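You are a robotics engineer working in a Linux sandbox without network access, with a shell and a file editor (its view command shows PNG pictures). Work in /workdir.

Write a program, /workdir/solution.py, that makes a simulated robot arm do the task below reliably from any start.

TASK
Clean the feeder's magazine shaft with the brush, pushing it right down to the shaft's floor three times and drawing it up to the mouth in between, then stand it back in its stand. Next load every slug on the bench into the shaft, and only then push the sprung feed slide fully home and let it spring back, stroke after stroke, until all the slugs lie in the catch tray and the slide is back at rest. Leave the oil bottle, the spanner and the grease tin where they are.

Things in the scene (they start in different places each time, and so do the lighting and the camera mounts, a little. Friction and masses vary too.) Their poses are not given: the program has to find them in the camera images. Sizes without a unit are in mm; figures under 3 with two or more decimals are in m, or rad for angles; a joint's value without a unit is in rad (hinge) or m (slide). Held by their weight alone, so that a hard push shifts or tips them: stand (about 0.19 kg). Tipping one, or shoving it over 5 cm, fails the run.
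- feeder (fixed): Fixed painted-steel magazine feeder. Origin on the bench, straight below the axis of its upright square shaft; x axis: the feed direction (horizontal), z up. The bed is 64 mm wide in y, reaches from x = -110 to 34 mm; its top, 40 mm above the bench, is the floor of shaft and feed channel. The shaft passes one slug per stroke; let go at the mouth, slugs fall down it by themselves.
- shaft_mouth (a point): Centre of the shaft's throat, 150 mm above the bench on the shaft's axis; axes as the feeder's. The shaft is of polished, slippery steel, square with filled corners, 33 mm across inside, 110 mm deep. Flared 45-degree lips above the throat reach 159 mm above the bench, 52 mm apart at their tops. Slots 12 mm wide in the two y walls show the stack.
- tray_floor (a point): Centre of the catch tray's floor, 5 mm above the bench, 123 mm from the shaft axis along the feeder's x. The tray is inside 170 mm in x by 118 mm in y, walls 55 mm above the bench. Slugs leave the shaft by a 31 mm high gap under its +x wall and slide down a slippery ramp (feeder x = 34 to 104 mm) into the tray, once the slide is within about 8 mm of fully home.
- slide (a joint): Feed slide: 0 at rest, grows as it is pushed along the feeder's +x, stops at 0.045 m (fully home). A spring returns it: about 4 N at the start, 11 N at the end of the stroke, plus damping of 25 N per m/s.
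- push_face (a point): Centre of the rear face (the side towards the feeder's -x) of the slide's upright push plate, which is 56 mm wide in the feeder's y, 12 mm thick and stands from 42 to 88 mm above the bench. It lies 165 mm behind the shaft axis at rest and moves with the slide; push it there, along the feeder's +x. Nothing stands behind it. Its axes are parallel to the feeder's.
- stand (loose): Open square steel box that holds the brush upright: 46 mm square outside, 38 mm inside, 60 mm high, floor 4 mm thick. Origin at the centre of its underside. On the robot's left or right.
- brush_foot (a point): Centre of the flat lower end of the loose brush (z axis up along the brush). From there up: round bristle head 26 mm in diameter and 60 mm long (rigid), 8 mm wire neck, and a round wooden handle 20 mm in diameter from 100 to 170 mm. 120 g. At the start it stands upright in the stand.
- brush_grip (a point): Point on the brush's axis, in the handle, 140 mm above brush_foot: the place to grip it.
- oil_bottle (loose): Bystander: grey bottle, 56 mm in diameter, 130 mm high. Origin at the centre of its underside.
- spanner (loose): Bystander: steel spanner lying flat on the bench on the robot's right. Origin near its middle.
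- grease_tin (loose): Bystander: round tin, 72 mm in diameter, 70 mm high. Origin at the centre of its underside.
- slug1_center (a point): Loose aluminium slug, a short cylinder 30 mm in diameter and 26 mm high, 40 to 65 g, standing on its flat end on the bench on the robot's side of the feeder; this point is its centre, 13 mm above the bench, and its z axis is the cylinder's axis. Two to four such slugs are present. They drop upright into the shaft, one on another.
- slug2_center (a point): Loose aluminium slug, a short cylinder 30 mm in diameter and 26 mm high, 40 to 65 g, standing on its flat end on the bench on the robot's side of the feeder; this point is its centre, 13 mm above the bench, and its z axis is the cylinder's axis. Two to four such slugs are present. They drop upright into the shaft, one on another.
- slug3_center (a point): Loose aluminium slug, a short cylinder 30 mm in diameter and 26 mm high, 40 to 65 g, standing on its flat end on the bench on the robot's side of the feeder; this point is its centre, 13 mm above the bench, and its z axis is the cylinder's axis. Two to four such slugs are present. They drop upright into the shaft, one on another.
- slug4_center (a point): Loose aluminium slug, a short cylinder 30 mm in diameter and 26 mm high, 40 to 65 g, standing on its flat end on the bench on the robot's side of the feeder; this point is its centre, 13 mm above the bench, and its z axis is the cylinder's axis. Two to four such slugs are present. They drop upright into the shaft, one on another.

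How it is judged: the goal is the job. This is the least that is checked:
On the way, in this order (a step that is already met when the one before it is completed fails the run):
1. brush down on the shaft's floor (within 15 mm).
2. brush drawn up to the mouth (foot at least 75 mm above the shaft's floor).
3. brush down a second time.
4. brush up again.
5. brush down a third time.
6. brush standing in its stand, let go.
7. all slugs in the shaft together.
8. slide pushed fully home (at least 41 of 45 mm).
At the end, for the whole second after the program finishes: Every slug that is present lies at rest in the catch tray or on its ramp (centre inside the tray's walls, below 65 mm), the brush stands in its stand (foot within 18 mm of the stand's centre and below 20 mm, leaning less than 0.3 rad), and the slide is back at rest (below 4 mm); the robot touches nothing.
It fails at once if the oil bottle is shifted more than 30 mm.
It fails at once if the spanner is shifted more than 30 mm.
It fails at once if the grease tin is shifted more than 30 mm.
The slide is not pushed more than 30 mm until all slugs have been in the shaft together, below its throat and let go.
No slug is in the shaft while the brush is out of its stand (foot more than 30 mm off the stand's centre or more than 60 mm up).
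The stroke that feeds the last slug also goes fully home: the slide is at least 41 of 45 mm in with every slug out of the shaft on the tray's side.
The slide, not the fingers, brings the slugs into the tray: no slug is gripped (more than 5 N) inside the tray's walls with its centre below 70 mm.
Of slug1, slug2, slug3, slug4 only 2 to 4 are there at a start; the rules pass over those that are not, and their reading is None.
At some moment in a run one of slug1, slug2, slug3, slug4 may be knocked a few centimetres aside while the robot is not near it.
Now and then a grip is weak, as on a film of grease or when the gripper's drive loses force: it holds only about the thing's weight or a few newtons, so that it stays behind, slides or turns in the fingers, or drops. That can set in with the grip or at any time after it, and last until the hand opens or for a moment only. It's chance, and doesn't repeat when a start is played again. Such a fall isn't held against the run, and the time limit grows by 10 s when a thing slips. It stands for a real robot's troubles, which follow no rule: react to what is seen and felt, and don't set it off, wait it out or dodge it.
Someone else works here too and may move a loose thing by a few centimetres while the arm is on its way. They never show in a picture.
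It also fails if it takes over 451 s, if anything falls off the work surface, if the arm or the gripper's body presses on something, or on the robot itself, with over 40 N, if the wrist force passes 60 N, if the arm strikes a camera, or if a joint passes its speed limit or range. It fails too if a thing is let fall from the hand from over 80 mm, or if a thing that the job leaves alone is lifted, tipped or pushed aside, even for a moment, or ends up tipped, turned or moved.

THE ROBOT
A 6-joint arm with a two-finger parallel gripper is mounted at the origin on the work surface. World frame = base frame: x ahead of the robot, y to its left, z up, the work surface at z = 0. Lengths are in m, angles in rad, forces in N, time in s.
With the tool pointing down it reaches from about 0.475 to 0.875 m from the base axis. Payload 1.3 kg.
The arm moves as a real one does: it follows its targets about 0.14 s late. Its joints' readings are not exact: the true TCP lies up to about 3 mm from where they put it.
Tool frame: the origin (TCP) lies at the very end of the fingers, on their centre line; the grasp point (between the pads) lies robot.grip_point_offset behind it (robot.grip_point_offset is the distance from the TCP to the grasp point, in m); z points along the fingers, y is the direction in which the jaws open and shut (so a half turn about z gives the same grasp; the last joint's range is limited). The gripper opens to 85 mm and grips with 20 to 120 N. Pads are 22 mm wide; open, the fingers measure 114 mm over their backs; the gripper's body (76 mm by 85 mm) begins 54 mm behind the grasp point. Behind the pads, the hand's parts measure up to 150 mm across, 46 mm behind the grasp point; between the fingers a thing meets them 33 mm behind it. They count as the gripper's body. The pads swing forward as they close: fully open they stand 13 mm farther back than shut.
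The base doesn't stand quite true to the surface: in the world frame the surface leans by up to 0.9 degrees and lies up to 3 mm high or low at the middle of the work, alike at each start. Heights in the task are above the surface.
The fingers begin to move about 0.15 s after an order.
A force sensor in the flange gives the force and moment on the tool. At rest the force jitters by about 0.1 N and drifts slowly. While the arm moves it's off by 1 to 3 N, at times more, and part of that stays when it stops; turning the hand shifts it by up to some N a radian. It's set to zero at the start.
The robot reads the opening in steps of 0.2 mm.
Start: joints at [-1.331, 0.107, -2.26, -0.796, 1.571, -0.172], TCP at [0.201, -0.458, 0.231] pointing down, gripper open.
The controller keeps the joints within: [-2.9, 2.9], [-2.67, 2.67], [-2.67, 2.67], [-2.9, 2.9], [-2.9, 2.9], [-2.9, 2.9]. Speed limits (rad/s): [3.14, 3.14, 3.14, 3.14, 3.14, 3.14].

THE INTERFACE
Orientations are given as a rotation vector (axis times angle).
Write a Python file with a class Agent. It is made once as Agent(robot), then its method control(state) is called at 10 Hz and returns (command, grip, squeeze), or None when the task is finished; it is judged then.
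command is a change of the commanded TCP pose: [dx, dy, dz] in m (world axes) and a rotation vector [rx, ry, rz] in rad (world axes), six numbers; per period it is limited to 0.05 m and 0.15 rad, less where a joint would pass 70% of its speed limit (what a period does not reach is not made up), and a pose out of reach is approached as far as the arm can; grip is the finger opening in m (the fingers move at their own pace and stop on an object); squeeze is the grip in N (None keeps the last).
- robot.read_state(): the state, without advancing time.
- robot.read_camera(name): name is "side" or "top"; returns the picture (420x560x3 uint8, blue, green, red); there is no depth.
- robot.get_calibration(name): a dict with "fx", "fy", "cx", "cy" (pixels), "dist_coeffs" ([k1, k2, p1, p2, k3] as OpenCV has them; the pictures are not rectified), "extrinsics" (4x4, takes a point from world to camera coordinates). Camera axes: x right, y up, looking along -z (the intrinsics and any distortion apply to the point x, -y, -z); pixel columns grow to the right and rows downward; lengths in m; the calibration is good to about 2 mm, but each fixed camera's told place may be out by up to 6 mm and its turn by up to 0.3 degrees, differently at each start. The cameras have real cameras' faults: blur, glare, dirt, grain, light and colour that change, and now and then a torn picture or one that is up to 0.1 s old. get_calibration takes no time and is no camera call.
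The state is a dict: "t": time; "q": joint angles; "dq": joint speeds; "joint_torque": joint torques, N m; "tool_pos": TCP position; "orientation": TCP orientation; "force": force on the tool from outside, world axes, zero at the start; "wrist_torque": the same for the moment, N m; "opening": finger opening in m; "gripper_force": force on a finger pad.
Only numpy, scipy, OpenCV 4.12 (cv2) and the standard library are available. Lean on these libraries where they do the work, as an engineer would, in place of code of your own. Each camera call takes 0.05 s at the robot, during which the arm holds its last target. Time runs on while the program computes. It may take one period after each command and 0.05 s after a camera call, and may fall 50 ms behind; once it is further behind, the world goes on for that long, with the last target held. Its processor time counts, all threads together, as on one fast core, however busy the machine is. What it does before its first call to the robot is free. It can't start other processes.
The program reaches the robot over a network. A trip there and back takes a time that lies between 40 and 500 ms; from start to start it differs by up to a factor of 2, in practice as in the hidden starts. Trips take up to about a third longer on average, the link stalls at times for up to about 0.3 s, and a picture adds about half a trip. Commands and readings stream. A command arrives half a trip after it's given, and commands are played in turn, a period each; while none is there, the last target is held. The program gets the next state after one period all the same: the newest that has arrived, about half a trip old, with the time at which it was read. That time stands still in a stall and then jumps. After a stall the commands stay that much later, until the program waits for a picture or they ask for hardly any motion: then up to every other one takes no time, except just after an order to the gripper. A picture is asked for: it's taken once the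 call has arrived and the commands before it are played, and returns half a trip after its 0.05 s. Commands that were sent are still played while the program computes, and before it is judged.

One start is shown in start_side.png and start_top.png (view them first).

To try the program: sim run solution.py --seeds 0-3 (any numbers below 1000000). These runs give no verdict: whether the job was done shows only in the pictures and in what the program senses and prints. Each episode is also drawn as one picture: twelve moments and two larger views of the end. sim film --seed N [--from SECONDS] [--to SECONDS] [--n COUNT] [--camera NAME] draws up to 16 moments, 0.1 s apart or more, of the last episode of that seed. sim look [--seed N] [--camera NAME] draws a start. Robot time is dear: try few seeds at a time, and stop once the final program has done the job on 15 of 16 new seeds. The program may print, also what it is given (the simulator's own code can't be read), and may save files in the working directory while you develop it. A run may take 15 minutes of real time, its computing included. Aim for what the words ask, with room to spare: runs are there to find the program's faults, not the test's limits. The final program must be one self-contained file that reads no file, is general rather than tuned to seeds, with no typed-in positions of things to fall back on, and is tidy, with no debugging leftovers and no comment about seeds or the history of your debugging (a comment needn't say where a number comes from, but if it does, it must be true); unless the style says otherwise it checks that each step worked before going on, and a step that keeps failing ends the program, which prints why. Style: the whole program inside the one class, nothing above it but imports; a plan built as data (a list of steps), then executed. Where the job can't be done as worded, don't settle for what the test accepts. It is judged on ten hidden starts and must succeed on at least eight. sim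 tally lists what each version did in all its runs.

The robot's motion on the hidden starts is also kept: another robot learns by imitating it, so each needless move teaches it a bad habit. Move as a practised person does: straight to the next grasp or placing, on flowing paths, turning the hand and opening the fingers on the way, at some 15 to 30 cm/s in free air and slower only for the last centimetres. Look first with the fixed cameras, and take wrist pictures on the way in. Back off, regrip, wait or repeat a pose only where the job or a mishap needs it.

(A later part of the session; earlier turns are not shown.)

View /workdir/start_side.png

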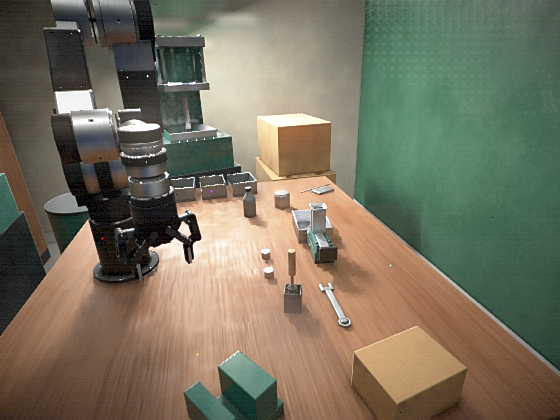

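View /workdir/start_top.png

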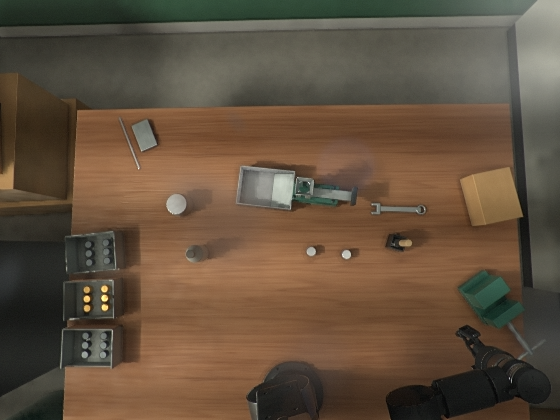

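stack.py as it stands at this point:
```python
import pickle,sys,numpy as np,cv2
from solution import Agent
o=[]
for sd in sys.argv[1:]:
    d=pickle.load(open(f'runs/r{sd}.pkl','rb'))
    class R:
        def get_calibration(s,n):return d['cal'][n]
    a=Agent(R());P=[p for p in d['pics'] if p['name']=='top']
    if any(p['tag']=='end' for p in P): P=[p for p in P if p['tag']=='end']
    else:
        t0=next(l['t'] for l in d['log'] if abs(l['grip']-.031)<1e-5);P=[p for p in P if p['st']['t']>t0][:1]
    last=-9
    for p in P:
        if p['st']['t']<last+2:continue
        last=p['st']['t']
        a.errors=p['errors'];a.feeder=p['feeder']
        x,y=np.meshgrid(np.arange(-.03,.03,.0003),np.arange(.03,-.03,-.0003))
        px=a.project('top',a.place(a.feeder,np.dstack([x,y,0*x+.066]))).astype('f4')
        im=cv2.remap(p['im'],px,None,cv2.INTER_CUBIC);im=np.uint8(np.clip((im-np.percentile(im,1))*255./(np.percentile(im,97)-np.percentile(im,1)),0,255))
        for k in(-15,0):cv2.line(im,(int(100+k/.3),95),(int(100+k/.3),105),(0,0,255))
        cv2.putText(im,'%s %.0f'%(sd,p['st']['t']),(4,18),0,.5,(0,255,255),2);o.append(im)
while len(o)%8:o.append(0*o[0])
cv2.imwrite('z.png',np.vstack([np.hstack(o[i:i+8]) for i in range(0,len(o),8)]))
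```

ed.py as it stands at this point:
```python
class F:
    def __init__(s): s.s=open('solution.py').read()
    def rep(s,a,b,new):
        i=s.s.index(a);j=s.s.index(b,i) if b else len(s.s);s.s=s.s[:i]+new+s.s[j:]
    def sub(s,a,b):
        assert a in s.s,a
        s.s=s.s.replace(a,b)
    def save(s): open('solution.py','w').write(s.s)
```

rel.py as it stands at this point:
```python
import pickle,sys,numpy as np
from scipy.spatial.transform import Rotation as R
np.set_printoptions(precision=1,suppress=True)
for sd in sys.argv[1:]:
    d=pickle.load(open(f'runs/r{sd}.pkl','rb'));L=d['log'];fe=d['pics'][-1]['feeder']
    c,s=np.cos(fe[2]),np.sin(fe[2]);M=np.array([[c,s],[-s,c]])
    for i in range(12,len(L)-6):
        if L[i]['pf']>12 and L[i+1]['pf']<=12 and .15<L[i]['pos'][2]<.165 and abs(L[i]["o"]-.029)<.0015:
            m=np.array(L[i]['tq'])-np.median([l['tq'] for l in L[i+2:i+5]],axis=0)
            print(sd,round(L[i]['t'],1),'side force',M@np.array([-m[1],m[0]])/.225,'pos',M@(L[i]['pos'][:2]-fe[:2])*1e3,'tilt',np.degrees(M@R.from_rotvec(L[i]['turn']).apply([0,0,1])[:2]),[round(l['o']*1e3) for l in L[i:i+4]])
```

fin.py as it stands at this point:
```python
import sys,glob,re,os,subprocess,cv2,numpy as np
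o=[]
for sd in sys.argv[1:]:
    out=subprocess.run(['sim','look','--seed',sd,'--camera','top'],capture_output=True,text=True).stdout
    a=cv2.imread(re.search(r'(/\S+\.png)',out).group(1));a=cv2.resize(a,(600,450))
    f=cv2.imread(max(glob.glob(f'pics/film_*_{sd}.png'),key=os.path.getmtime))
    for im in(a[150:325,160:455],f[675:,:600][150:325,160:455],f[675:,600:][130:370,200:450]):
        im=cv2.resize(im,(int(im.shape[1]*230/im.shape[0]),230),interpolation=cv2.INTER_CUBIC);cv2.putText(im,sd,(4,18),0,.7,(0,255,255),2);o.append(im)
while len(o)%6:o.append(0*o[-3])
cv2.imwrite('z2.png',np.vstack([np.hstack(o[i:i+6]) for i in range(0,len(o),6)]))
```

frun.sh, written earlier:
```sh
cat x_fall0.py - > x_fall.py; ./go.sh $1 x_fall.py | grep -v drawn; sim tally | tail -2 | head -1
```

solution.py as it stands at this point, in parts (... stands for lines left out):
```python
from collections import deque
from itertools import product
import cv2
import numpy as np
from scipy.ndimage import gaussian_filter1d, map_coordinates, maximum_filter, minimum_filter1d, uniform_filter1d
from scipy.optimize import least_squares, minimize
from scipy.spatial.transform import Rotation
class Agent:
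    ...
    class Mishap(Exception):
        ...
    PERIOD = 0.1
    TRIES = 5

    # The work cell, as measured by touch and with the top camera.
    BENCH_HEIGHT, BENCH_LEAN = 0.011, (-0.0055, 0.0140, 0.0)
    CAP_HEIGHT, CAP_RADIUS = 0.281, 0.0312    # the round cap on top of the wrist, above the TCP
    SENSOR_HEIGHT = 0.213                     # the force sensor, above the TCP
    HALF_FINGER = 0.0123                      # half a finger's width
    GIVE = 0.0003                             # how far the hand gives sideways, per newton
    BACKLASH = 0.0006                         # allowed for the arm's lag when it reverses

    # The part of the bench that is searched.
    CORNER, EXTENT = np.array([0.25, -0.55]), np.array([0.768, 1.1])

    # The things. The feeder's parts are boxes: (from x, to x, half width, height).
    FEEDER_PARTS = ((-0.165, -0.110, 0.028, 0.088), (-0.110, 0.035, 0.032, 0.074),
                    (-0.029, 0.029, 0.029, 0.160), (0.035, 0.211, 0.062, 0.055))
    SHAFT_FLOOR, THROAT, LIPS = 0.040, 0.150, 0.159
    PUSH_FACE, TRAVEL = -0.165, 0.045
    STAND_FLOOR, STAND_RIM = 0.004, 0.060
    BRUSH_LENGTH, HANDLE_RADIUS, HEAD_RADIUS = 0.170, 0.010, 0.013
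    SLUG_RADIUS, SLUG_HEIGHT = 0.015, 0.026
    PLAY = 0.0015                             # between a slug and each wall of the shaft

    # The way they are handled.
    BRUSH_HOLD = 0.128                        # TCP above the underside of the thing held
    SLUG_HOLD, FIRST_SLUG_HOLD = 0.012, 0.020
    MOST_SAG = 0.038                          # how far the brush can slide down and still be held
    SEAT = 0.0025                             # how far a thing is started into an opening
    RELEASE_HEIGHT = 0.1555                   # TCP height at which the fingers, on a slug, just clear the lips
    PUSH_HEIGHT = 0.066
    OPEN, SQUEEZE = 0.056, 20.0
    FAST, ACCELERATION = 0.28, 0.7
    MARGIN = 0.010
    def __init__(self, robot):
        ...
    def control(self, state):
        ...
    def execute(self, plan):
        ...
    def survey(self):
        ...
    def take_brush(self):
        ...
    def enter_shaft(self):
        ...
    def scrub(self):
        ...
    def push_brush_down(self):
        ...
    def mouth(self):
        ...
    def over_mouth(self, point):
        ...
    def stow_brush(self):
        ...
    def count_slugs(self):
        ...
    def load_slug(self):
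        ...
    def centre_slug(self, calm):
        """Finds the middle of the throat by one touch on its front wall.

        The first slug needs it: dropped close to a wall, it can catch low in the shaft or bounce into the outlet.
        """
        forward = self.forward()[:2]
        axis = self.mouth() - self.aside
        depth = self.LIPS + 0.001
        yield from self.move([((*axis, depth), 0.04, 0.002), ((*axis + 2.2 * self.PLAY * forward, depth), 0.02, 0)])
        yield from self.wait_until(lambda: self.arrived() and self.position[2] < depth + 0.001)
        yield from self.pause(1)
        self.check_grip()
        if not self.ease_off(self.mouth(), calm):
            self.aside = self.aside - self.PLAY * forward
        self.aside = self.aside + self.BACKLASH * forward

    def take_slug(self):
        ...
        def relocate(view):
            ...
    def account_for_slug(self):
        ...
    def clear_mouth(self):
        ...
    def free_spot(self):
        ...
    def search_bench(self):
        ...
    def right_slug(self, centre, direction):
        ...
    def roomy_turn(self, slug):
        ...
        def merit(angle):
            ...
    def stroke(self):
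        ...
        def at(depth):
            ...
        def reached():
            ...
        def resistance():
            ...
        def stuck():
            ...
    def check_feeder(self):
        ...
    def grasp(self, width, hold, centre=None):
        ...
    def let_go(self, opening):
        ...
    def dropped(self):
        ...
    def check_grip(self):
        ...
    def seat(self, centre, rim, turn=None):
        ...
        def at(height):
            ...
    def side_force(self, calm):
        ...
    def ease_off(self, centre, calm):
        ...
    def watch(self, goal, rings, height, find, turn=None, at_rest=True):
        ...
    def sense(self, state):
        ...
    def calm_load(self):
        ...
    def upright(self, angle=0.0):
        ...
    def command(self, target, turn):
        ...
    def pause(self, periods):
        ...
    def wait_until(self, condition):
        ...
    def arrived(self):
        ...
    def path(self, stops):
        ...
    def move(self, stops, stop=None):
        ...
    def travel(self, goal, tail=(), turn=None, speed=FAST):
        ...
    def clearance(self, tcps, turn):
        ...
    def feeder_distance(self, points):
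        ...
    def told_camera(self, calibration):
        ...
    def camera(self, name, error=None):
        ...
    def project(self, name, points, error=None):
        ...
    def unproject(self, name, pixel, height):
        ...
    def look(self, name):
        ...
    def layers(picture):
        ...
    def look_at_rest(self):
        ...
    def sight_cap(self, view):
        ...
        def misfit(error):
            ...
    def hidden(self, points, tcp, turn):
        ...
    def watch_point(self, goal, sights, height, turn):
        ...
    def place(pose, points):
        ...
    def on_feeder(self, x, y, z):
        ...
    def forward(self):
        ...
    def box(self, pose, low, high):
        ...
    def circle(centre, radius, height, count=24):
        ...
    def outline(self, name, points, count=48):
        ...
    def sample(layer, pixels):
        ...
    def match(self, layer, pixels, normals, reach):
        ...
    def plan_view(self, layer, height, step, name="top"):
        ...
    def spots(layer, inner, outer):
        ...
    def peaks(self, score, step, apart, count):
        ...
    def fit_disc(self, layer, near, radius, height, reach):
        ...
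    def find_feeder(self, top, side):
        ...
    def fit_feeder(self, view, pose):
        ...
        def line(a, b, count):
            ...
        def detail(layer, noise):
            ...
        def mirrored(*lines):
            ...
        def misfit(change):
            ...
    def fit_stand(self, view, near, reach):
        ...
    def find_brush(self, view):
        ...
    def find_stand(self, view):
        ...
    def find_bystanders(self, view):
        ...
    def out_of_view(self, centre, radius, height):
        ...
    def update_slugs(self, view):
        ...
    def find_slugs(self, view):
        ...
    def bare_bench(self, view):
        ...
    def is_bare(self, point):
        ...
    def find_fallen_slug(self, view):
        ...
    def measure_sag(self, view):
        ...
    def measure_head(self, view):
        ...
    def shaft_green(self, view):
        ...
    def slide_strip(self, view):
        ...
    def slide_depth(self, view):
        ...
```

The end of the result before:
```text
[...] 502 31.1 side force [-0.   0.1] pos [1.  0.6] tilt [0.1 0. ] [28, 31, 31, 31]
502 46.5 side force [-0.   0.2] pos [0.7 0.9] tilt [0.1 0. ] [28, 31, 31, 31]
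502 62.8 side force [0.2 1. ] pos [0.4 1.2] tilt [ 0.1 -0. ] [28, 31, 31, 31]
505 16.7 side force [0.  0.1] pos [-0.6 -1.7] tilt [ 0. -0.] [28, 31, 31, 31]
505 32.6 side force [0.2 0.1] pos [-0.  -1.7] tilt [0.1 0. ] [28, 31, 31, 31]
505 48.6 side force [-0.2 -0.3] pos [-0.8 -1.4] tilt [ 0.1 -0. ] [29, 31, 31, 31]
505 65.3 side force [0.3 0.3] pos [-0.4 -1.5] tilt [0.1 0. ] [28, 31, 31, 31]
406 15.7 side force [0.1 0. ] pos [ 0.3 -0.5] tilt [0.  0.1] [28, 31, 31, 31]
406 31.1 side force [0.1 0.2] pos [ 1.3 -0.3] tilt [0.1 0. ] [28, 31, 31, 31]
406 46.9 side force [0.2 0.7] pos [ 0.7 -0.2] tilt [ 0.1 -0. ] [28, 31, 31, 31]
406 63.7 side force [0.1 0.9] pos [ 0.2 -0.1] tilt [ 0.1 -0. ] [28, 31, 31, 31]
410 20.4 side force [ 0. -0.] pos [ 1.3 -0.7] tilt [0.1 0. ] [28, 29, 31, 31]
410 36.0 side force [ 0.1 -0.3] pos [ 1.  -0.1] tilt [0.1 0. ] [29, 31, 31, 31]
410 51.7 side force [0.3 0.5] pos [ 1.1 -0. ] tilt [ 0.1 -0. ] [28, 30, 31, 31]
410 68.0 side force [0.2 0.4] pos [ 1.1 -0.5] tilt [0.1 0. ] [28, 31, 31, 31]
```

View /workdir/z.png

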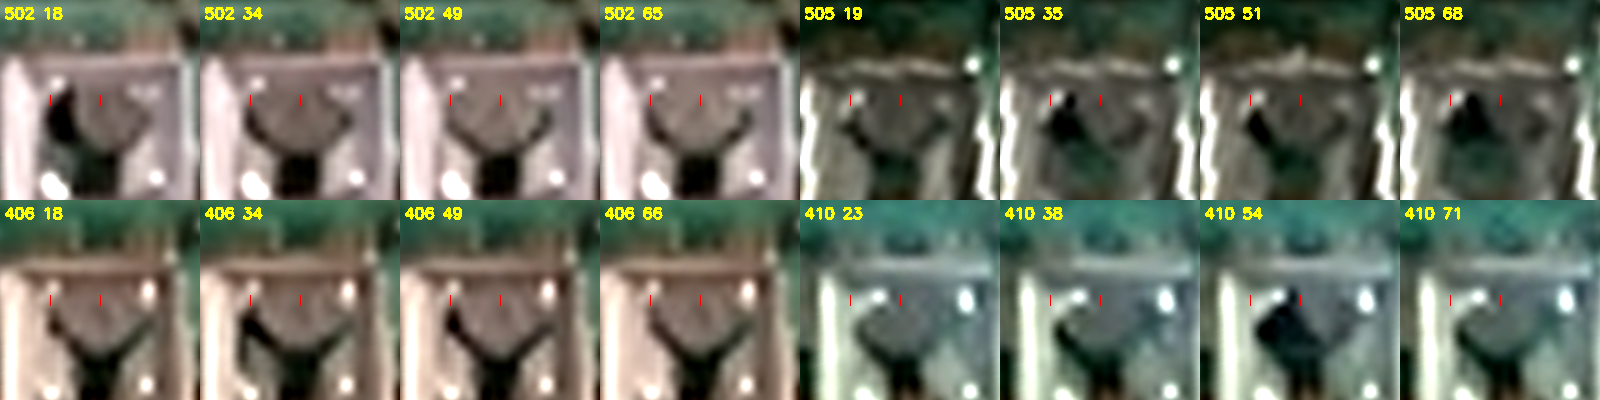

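```bash
cd /workdir && cat > x_tl.py <<'E'
    n=0
    def centre_slug(s,calm):
        yield from super().centre_slug(calm)
        s.aim=Rotation.from_rotvec(np.cross((0,0,1),s.forward())*(.03,-.03)[s.n%2])*s.aim;s.n+=1
E
cat x_g.py x_tl.py | bash frun.sh 502,505,410,405 | grep -v "push 0"; python3 stack.py 502 505 410 405
```

View /workdir/z.png

```text
seed 502: ran (71.15 s, 0.87 s of it while the program computed)
  peaks : {'wrist_N': 21.23, 'joint_speed': 0.41}; upsets: ['slug1 was moved 20 mm at 7.5 s', 'slug1 knocked at 48.8 s']
    Done after 69.5 s: shaft brushed, 1 slugs fed into the tray.
seed 505: ran (73.69 s, 0.81 s of it while the program computed)
  peaks : {'wrist_N': 27.2, 'joint_speed': 0.36}; upsets: ['slug4 knocked at 23.6 s']
    Done after 72.0 s: shaft brushed, 1 slugs fed into the tray.
seed 410: ran (72.95 s, 0.82 s of it while the program computed)
  peaks : {'wrist_N': 15.6, 'joint_speed': 0.35}; upsets: ['slug1 knocked at 55.1 s']
    Done after 71.2 s: shaft brushed, 1 slugs fed into the tray.
seed 405: ran (70.48 s, 0.81 s of it while the program computed)
  peaks : {'wrist_N': 17.62, 'joint_speed': 0.39}; upsets: ['slug3 knocked at 58.0 s']
    Done after 68.9 s: shaft brushed, 1 slugs fed into the tray.
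4 run
version 51, dev.py: 4 runs, on seeds 405,410,502,505; peak wrist force 27 N, highest fall 76 mm, largest shift of a thing to be left alone 0 mm
```

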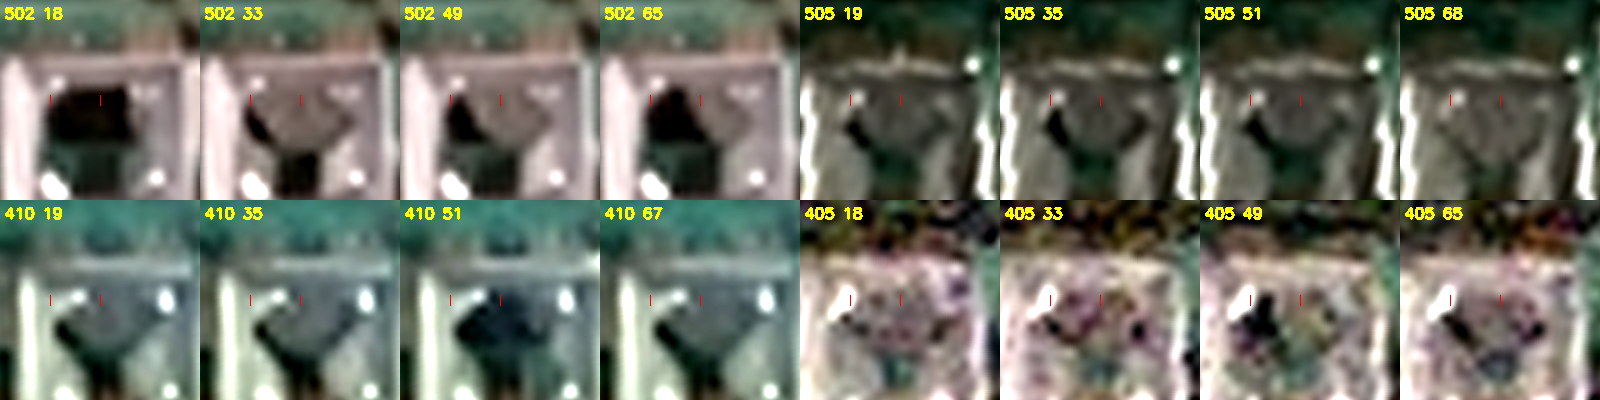

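```bash
cd /workdir && python3 - <<'E'
from ed import F
f=F()
f.sub("one touch on its front wall","one touch on its rear wall")
f.sub("(*axis + 2.2 * self.PLAY * forward, depth)","(*axis - 2 * self.PLAY * forward, depth)")
f.sub('''            self.aside = self.aside - self.PLAY * forward
        self.aside = self.aside + self.BACKLASH * forward
''','''            self.aside = self.mouth() - (self.position[:2] + self.PLAY * forward)
        self.aside = self.aside - self.BACKLASH * forward
''')
f.sub("BACKLASH = 0.0006","BACKLASH = 0.0009")
f.save()
E
bash frun.sh 502,505,410,405 < x_g.py | grep -v "push 0"; python3 rel.py 502 505 410 405;  python3 stack.py 502 505 410 405
```

View /workdir/z.png

```text
seed 502: ran (71.15 s, 0.83 s of it while the program computed)
  peaks : {'wrist_N': 21.01, 'joint_speed': 0.41}; upsets: ['slug1 was moved 20 mm at 7.5 s', 'slug1 knocked at 48.8 s']
    Done after 69.5 s: shaft brushed, 1 slugs fed into the tray.
seed 505: ran (81.74 s, 0.93 s of it while the program computed)
  peaks : {'wrist_N': 24.81, 'joint_speed': 0.38}; upsets: ['slug4 knocked at 23.6 s']
    12.2 s, get: it has slipped out of the fingers.
    31.8 s, get: it has slipped out of the fingers.
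    Done after 80.0 s: shaft brushed, 1 slugs fed into the tray.
seed 410: ran (72.95 s, 0.79 s of it while the program computed)
  peaks : {'wrist_N': 15.13, 'joint_speed': 0.35}; upsets: ['slug1 knocked at 55.1 s']
    Done after 71.2 s: shaft brushed, 1 slugs fed into the tray.
seed 405: ran (70.95 s, 0.8 s of it while the program computed)
  peaks : {'wrist_N': 16.6, 'joint_speed': 0.36}; upsets: ['slug3 knocked at 55.4 s']
    Done after 69.4 s: shaft brushed, 1 slugs fed into the tray.
4 run
version 52, dev.py: 4 runs, on seeds 405,410,502,505; peak wrist force 25 N, highest fall 78 mm, largest shift of a thing to be left alone 0 mm
502 15.8 side force [-0.   0.2] pos [1.8 0.6] tilt [-0.  0.] [28, 31, 31, 31]
502 31.1 side force [-0.   0.1] pos [1.8 0.7] tilt [-0.  0.] [28, 31, 31, 31]
502 46.5 side force [-0.   0.2] pos [1.5 1. ] tilt [-0.  0.] [28, 31, 31, 31]
502 62.7 side force [-0.2  0. ] pos [1.1 1.1] tilt [0. 0.] [28, 31, 31, 31]
505 20.5 side force [-0. -0.] pos [-0.1 -1.9] tilt [-0.1 -0. ] [28, 29, 31, 31]
505 40.4 side force [-0. -0.] pos [ 0.7 -2.2] tilt [-0.1  0. ] [28, 30, 31, 31]
505 56.4 side force [0.  0.4] pos [-0.3 -1.4] tilt [-0.  0.] [28, 30, 31, 31]
505 73.1 side force [-0. -0.] pos [-0.4 -2. ] tilt [-0.1  0. ] [28, 29, 31, 31]
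410 16.7 side force [-0.   0.6] pos [ 1.1 -0.1] tilt [-0.1  0. ] [28, 31, 31, 31]
410 32.2 side force [-0.1  0.6] pos [ 1.7 -0. ] tilt [-0.1  0. ] [28, 30, 31, 31]
410 48.1 side force [-0.2 -0.1] pos [ 1.6 -0.3] tilt [-0.  0.] [29, 31, 31, 31]
410 64.3 side force [-0.1  0.6] pos [1.5 0.1] tilt [-0. -0.] [28, 30, 31, 31]
405 15.8 side force [0.1 0.3] pos [1.  1.2] tilt [-0.1  0. ] [28, 31, 31, 31]
405 30.9 side force [-0.1  0.8] pos [1.6 1.5] tilt [ 0. -0.] [28, 31, 31, 31]
405 46.4 side force [-0.2  0.9] pos [-0.2  1.5] tilt [-0. -0.] [28, 31, 31, 31]
405 62.6 side force [-0.1 -0.1] pos [0.3 1. ] tilt [-0.   0.1] [28, 31, 31, 31]
```

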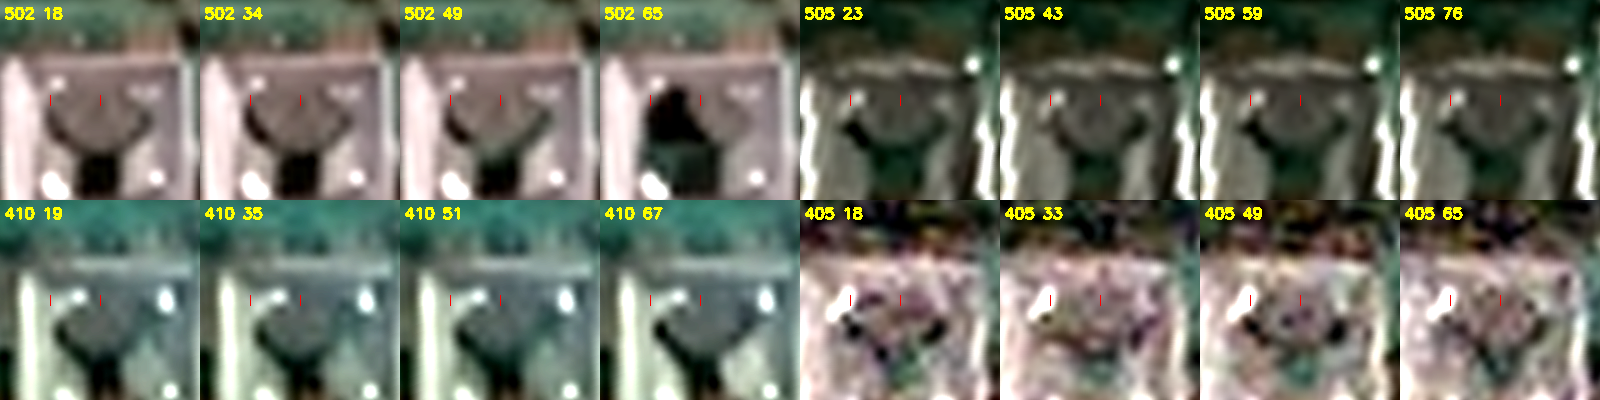

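```bash
cd /workdir && sed -i 's/= 0.012, 0.020/= 0.012, 0.021/' solution.py && awk 'length>120' solution.py; sed -n '/def load_slug/,/def account_for/p' solution.py; sim run solution.py --seeds 600-605 | tee fin5.txt | sed 's/(forces smoothed.*limit)//' | grep -v -e printed: -e drawn; sim tally | tail -1; python3 fin.py 600 601 602 603 604 605
```

View /workdir/z2.png

```text
    def load_slug(self):
        """Takes the nearest slug and lets it go as deep in the throat as the fingers can reach."""
        if self.lost_at is not None and (yield from self.account_for_slug()):
            return
        if self.held is None:
            yield from self.take_slug()
        self.aside = seen = (self.upright() * self.aim.inv()).apply((*self.aside, 0))[:2]
        calm = yield from self.seat(self.mouth(), self.THROAT, self.upright())
        if not self.loaded:
            yield from self.centre_slug(calm)
        yield from self.move([((*self.mouth() - self.aside, self.RELEASE_HEIGHT), 0.03, 0)])
        self.mouth_shift = self.mouth_shift + 0.7 * (seen - self.aside)
        yield from self.pause(1 if self.loaded else 4)
        self.let_go(2 * self.SLUG_RADIUS + 0.001)
        self.loaded += 1
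        yield from self.pause(3)
        yield from self.move([((*self.target[:2], self.LIPS + 0.002), 0.06, 0)])

    def centre_slug(self, calm):
        """Finds the middle of the throat by one touch on its rear wall.

        The first slug needs it: dropped close to a wall, it can catch low in the shaft or bounce into the outlet.
        """
        forward = self.forward()[:2]
        axis = self.mouth() - self.aside
        depth = self.LIPS + 0.001
        yield from self.move([((*axis, depth), 0.04, 0.002), ((*axis - 2 * self.PLAY * forward, depth), 0.02, 0)])
        yield from self.wait_until(lambda: self.arrived() and self.position[2] < depth + 0.001)
        yield from self.pause(1)
        self.check_grip()
        if not self.ease_off(self.mouth(), calm):
            self.aside = self.mouth() - (self.position[:2] + self.PLAY * forward)
        self.aside = self.aside - self.BACKLASH * forward

    def take_slug(self):
        """Grips the nearest slug. The first has the farthest to fall, so it is taken by its very top."""
        hold = self.SLUG_HOLD if self.loaded else self.FIRST_SLUG_HOLD
        self.let_go(self.OPEN)
        if not self.slugs:
            yield from self.search_bench()
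        if not self.slugs:
            raise self.Mishap("a slug is missing")
        slug = min(self.slugs, key=lambda slug: np.linalg.norm(slug - self.target[:2]))

        def relocate(view):
            near = [seen for seen in self.update_slugs(view) if np.linalg.norm(seen - slug) < 0.1]
            if not near:
                raise self.Mishap("the slug is not where it was")
            return min(near, key=lambda seen: np.linalg.norm(seen - slug))

        sights = ((0.03, self.SLUG_HEIGHT),)
        slug = yield from self.watch(slug, sights, 0.06, relocate, self.roomy_turn(slug), at_rest=False)
        descent = [((*slug, hold), 0.08, 0)]
        yield from self.travel((*slug, self.SLUG_HEIGHT + 0.008), descent, self.roomy_turn(slug))
        yield from self.grasp(2 * self.SLUG_RADIUS, hold, slug)
        self.slugs = [other for other in self.slugs if other is not slug]

    def account_for_slug(self):
seed 600: ran (60.01 s, 0.72 s of it while the program computed)
  peaks : {'wrist_N': 33.23, 'joint_speed': 0.37}; upsets: ['slug4 knocked at 14.3 s']
    Done after 58.5 s: shaft brushed, 2 slugs fed into the tray.
seed 601: ran (82.63 s, 0.87 s of it while the program computed)
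  peaks : {'wrist_N': 29.28, 'joint_speed': 0.37}; upsets: ['slug2 knocked at 40.8 s']
    16.7 s, scrub the shaft: the brush gives way in the fingers.
    23.7 s, scrub the shaft: the brush has slid down in the fingers.
    Done after 81.1 s: shaft brushed, 3 slugs fed into the tray.
seed 602: ran (63.24 s, 0.9 s of it while the program computed)
  peaks : {'wrist_N': 22.75, 'joint_speed': 0.37}
    Done after 61.8 s: shaft brushed, 3 slugs fed into the tray.
seed 603: ran (55.88 s, 0.79 s of it while the program computed)
  peaks : {'wrist_N': 28.04, 'joint_speed': 0.37}
    Done after 54.4 s: shaft brushed, 2 slugs fed into the tray.
seed 604: ran (65.58 s, 0.95 s of it while the program computed)
  peaks : {'wrist_N': 31.04, 'joint_speed': 0.36}; upsets: ['slug1 was moved 19 mm at 39.3 s', 'slug1 knocked at 42.5 s']
    Done after 64.1 s: shaft brushed, 3 slugs fed into the tray.
seed 605: ran (82.22 s, 1.12 s of it while the program computed)
  peaks : {'wrist_N': 21.18, 'joint_speed': 0.39}
    Done after 80.7 s: shaft brushed, 4 slugs fed into the tray.
6 run
version 53, solution.py as it stands: 6 runs, on seeds 600-605; peak wrist force 33 N, highest fall 76 mm, largest shift of a thing to be left alone 0 mm
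```

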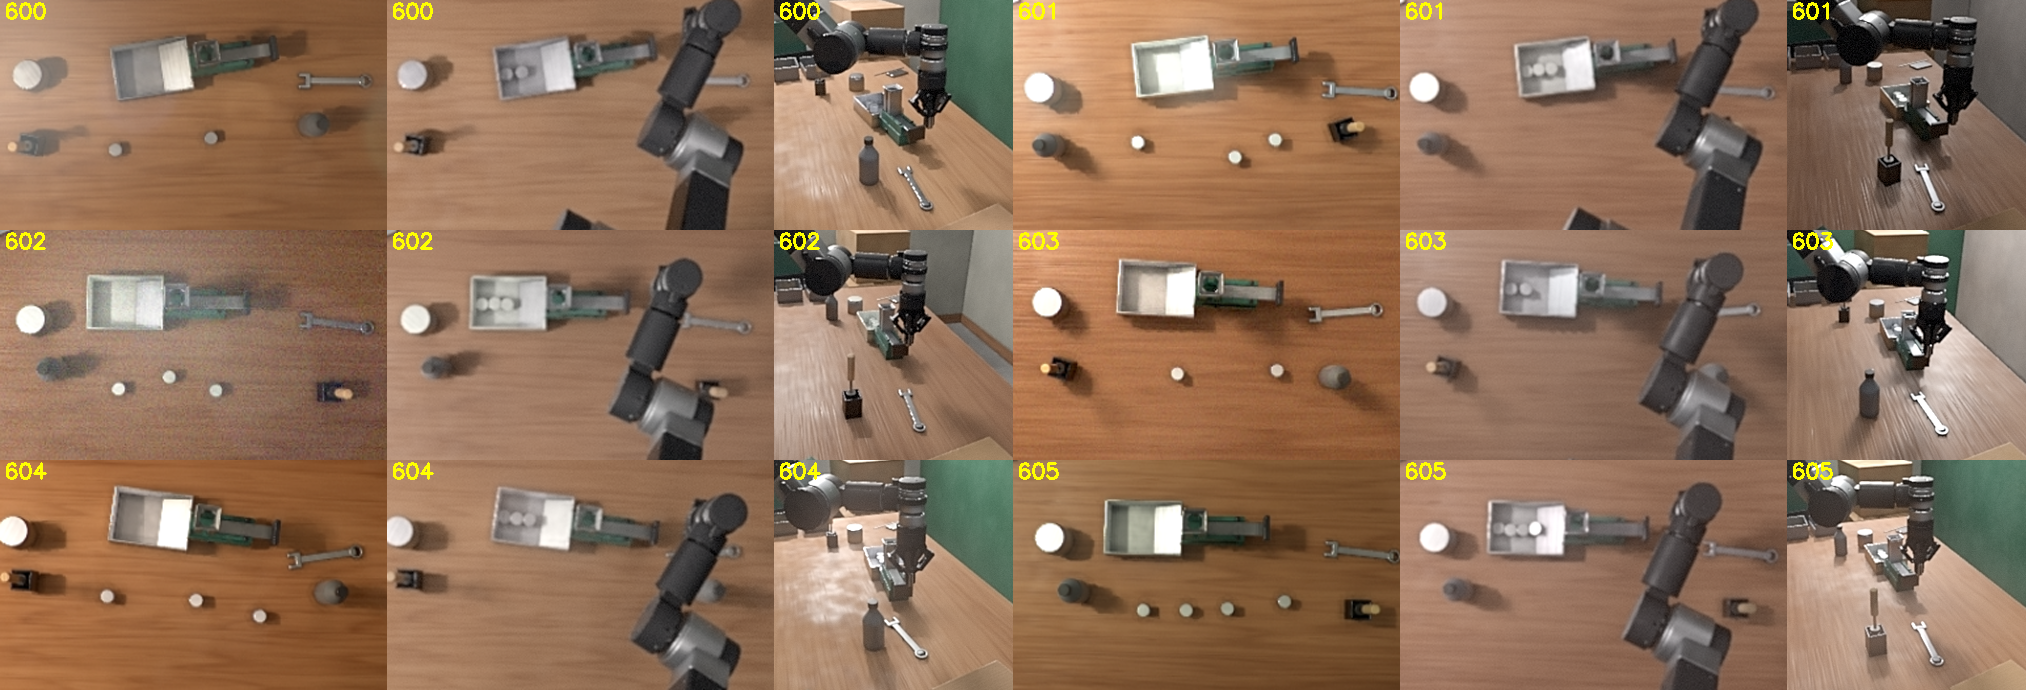

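```bash
cd /workdir && sim run solution.py --seeds 606-610 | tee fin6.txt | sed 's/(forces smoothed.*limit)//' | grep -v -e printed: -e drawn; sim tally | tail -1; python3 fin.py 606 607 608 609 610
```

View /workdir/z2.png

```text
seed 606: ran (72.64 s, 0.98 s of it while the program computed)
  peaks : {'wrist_N': 21.46, 'joint_speed': 0.35}; upsets: ['slug1 was moved 31 mm at 2.8 s', 'slug2 knocked at 53.9 s']
    Done after 71.2 s: shaft brushed, 4 slugs fed into the tray.
seed 607: ran (67.02 s, 0.91 s of it while the program computed)
  peaks : {'wrist_N': 18.11, 'joint_speed': 0.44}
    Done after 65.5 s: shaft brushed, 3 slugs fed into the tray.
seed 608: ran (54.99 s, 0.9 s of it while the program computed)
  peaks : {'wrist_N': 23.14, 'joint_speed': 0.36}; upsets: ['slug2 was moved 16 mm at 12.7 s']
    Done after 53.5 s: shaft brushed, 2 slugs fed into the tray.
seed 609: ran (90.02 s, 1.12 s of it while the program computed)
  peaks : {'wrist_N': 22.79, 'joint_speed': 0.38}; upsets: ['slug1 was moved 28 mm at 3.6 s', 'slug1 knocked at 27.9 s']
    18.8 s, scrub the shaft: the brush gives way in the fingers.
    Done after 88.5 s: shaft brushed, 4 slugs fed into the tray.
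seed 610: ran (77.27 s, 1.14 s of it while the program computed)
  peaks : {'wrist_N': 20.94, 'joint_speed': 0.43}
    47.5 s, load a slug: it has slipped out of the fingers.
    Done after 75.8 s: shaft brushed, 4 slugs fed into the tray.
5 run
version 53, solution.py as it stands: 11 runs, on seeds 600-610; peak wrist force 33 N, highest fall 76 mm, largest shift of a thing to be left alone 0 mm
```

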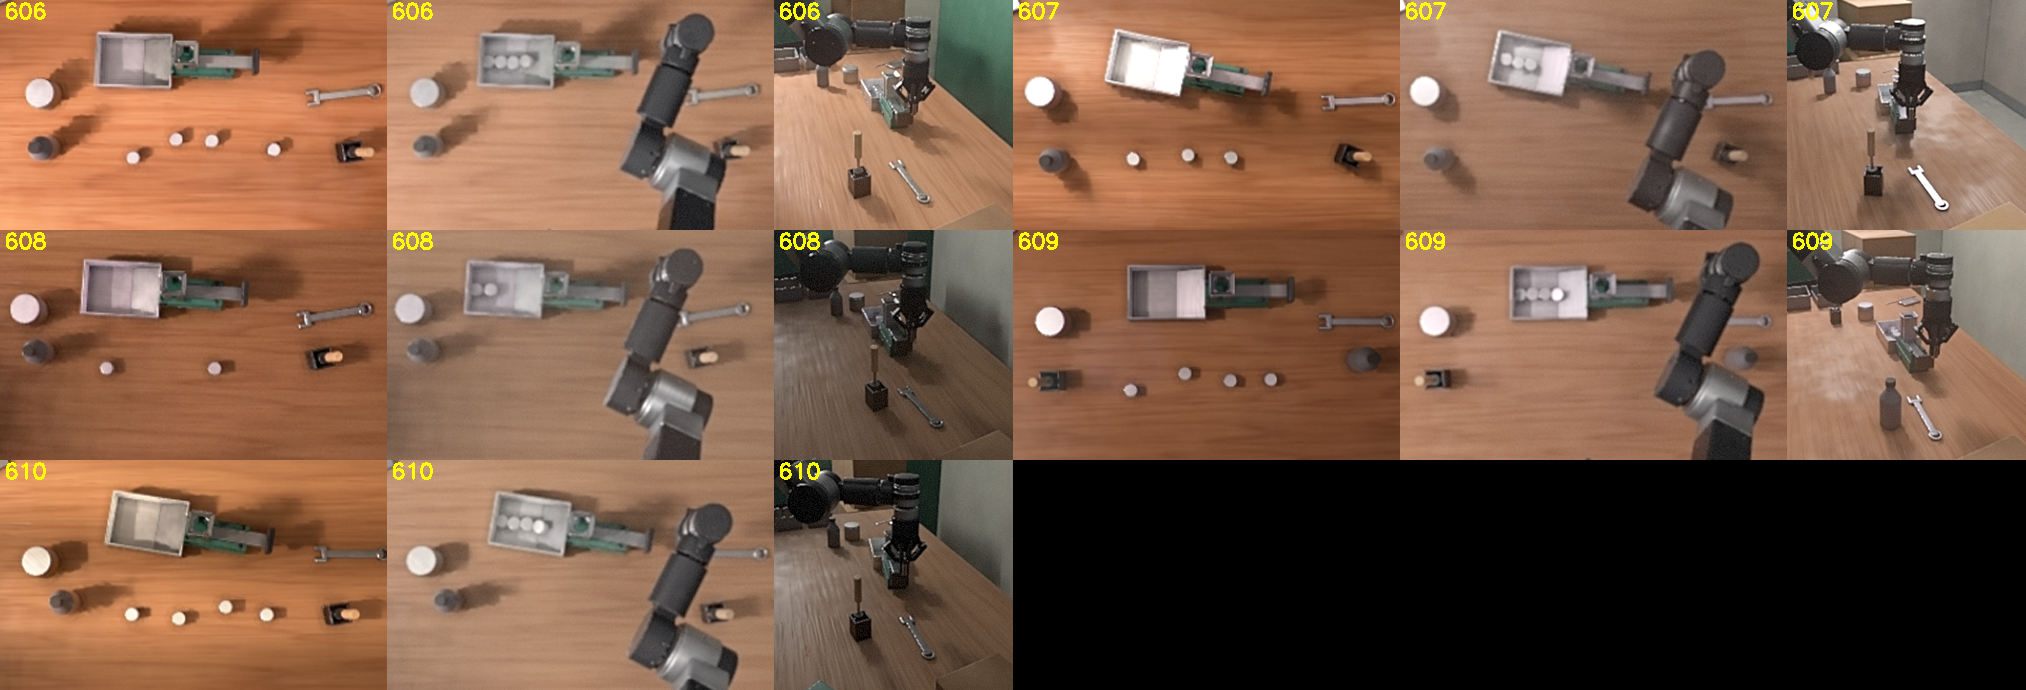

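```bash
cd /workdir && sim run solution.py --seeds 611-615 | tee fin7.txt | sed 's/(forces smoothed.*limit)//' | grep -v -e printed: -e drawn; sim tally | tail -1; python3 fin.py 611 612 613 614 615
```

View /workdir/z2.png

```bash
cd /workdir && grep -n "print(\|open(\|seed\|pickle" solution.py; grep -n "#" solution.py | grep -v -- "-----" | cut -c1-130; python3 - <<'E'
import re,ast
s=open('solution.py').read()
print([type(n).__name__ for n in ast.parse(s).body])
for n in set(re.findall(r'self\.(\w+)',s))|set(re.findall(r'def (\w+)',s))|set(re.findall(r'^    ([A-Z_]+)',s,re.M)):
    if len(re.findall(r'\b'+n+r'\b',s))<2: print('once',n)
E
cat fin5.txt fin6.txt fin7.txt | grep -c "knocked"; cat fin5.txt fin6.txt fin7.txt | grep -c "was moved"
```

```text
seed 611: ran (62.48 s, 0.93 s of it while the program computed)
  peaks : {'wrist_N': 16.72, 'joint_speed': 0.44}; upsets: ['slug4 knocked at 34.5 s']
    42.8 s, load a slug: it has slipped out of the fingers.
    Done after 61.0 s: shaft brushed, 2 slugs fed into the tray.
seed 612: ran (78.73 s, 1.01 s of it while the program computed)
  peaks : {'wrist_N': 22.21, 'joint_speed': 0.38}; upsets: ['slug4 knocked at 9.0 s']
    Done after 77.3 s: shaft brushed, 4 slugs fed into the tray.
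seed 613: ran (69.28 s, 0.81 s of it while the program computed)
  peaks : {'wrist_N': 23.0, 'joint_speed': 0.36}
    Done after 67.8 s: shaft brushed, 3 slugs fed into the tray.
seed 614: ran (81.63 s, 1.14 s of it while the program computed)
  peaks : {'wrist_N': 35.19, 'joint_speed': 0.44}; upsets: ['slug2 knocked at 47.4 s']
    37.8 s, load a slug: it has slipped out of the fingers.
    52.7 s, load a slug: it has slipped out of the fingers.
    Done after 80.1 s: shaft brushed, 3 slugs fed into the tray.
seed 615: ran (76.63 s, 0.72 s of it while the program computed)
  peaks : {'wrist_N': 26.39, 'joint_speed': 0.39}; upsets: ['slug1 was moved 25 mm at 3.2 s', 'slug3 knocked at 56.7 s']
    Done after 75.1 s: shaft brushed, 4 slugs fed into the tray.
5 run
version 53, solution.py as it stands: 16 runs, on seeds 600-615; peak wrist force 35 N, highest fall 76 mm, largest shift of a thing to be left alone 0 mm
```

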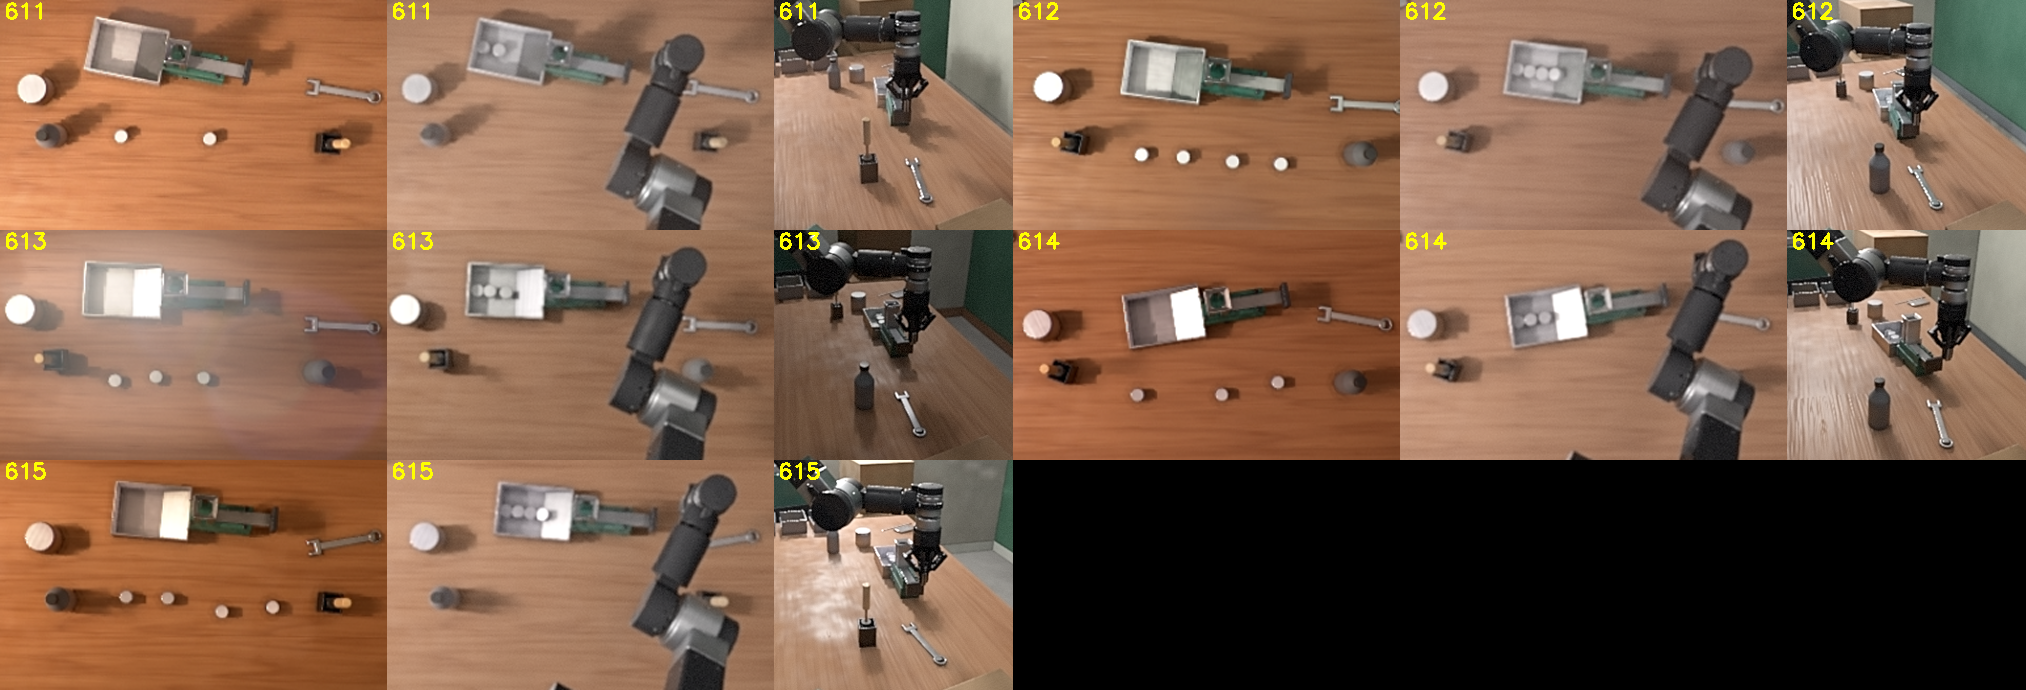

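```text
126:                    print(f"{self.time:.1f} s, {name}: {mishap}.")
128:                print(f"Giving up: could not {name} in {self.TRIES} tries.")
130:        print(f"Done after {self.time:.1f} s: shaft brushed, {self.loaded} slugs fed into the tray.")
25:    # The work cell, as measured by touch and with the top camera.
27:    CAP_HEIGHT, CAP_RADIUS = 0.281, 0.0312    # the round cap on top of the wrist, above the TCP
28:    SENSOR_HEIGHT = 0.213                     # the force sensor, above the TCP
29:    HALF_FINGER = 0.0123                      # half a finger's width
30:    GIVE = 0.0003                             # how far the hand gives sideways, per newton
31:    BACKLASH = 0.0009                         # allowed for the arm's lag when it reverses
33:    # The part of the bench that is searched.
36:    # The things. The feeder's parts are boxes: (from x, to x, half width, height).
44:    PLAY = 0.0015                             # between a slug and each wall of the shaft
46:    # The way they are handled.
47:    BRUSH_HOLD = 0.128                        # TCP above the underside of the thing held
49:    MOST_SAG = 0.038                          # how far the brush can slide down and still be held
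50:    SEAT = 0.0025                             # how far a thing is started into an opening
51:    RELEASE_HEIGHT = 0.1555                   # TCP height at which the fingers, on a slug, just clear the lips
67:        self.target = self.target_turn = None     # the commanded pose
68:        self.aim = None                           # the turn that the hand takes on with its next move
69:        self.set_off = np.zeros(3)                # where the TCP was read when the last move was ordered
70:        self.strayed = 0.0                        # the farthest it has been read from there since
72:        self.loads = deque(maxlen=12)             # the latest forces and moments at the wrist
73:        self.held = None                          # width of the thing in the hand
74:        self.hold = 0.0                           # how far it reaches below the TCP
75:        self.aside = np.zeros(2)                  # where its axis lies from the TCP's
76:        self.lost_at = None                       # where a thing last slipped out of the fingers
78:        self.feeder = None                        # x, y and yaw
79:        self.mouth_shift = np.zeros(2)            # where the shaft is felt, from where it is seen
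83:        self.stand = self.brush = None            # x and y, the brush's as it stands in the stand
84:        self.brush_score = 0.0                    # how well the two last matched a picture
86:        self.floor = None                         # TCP height at which the brush meets the shaft's floor
87:        self.doubt = 0.0                          # how much farther down the brush may reach
88:        self.head_depth = None                    # how far below the TCP the top of its head was last seen
89:        self.head_length = 0.060                  # from there to its foot
90:        self.lowest = np.inf                      # lowest TCP height since the brush last started down
93:        self.bare = None                          # the pixels in which a slug may turn up
95:        self.home = self.TRAVEL + 0.0085          # how far to push to reach the stop, as the arm gives a little
96:        self.idle_load = None                     # what the wrist reads behind the slide
505:            if np.linalg.norm(away) < 1.5:        # a flat rim does not push aside, but tips the thing about its foot
['ImportFrom', 'ImportFrom', 'Import', 'Import', 'ImportFrom', 'ImportFrom', 'ImportFrom', 'ClassDef']
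once E
once __init__
once control
9
5
```

```bash
cd /workdir && python3 - <<'E'
import cv2,glob,numpy as np
o=[cv2.resize(cv2.imread(glob.glob(f'pics/film_*_{s}.png')[-1])[675:,:600][165:245,225:345],None,fx=5,fy=5,interpolation=cv2.INTER_CUBIC) for s in(614,604,603)]
cv2.imwrite('z.png',np.hstack(o))
E
```

View /workdir/z.png

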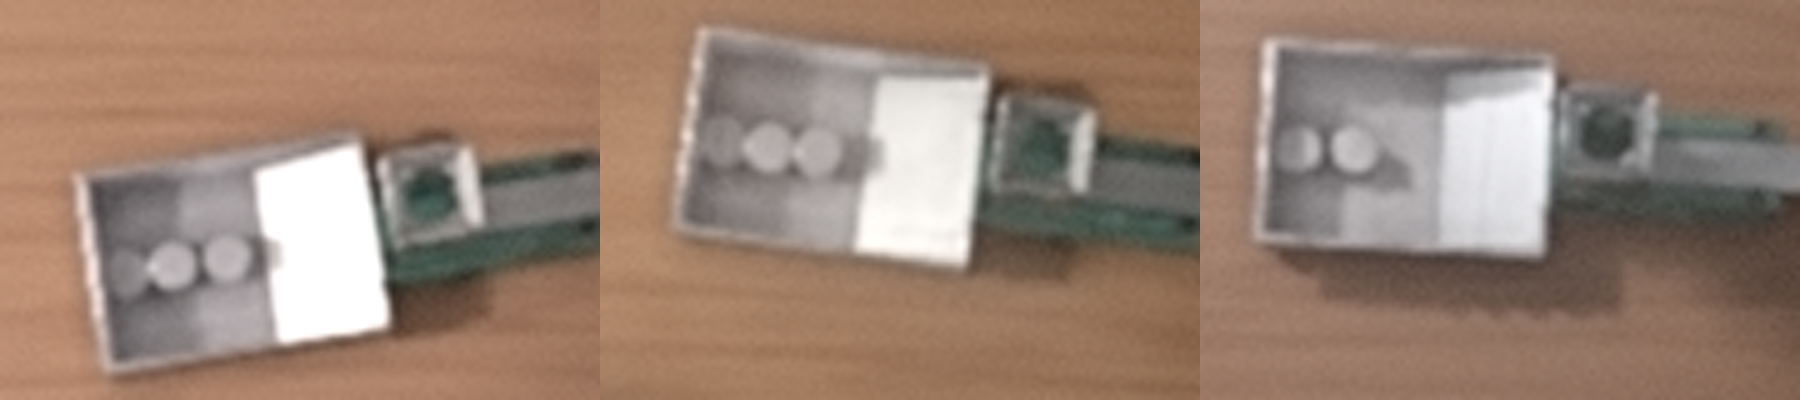

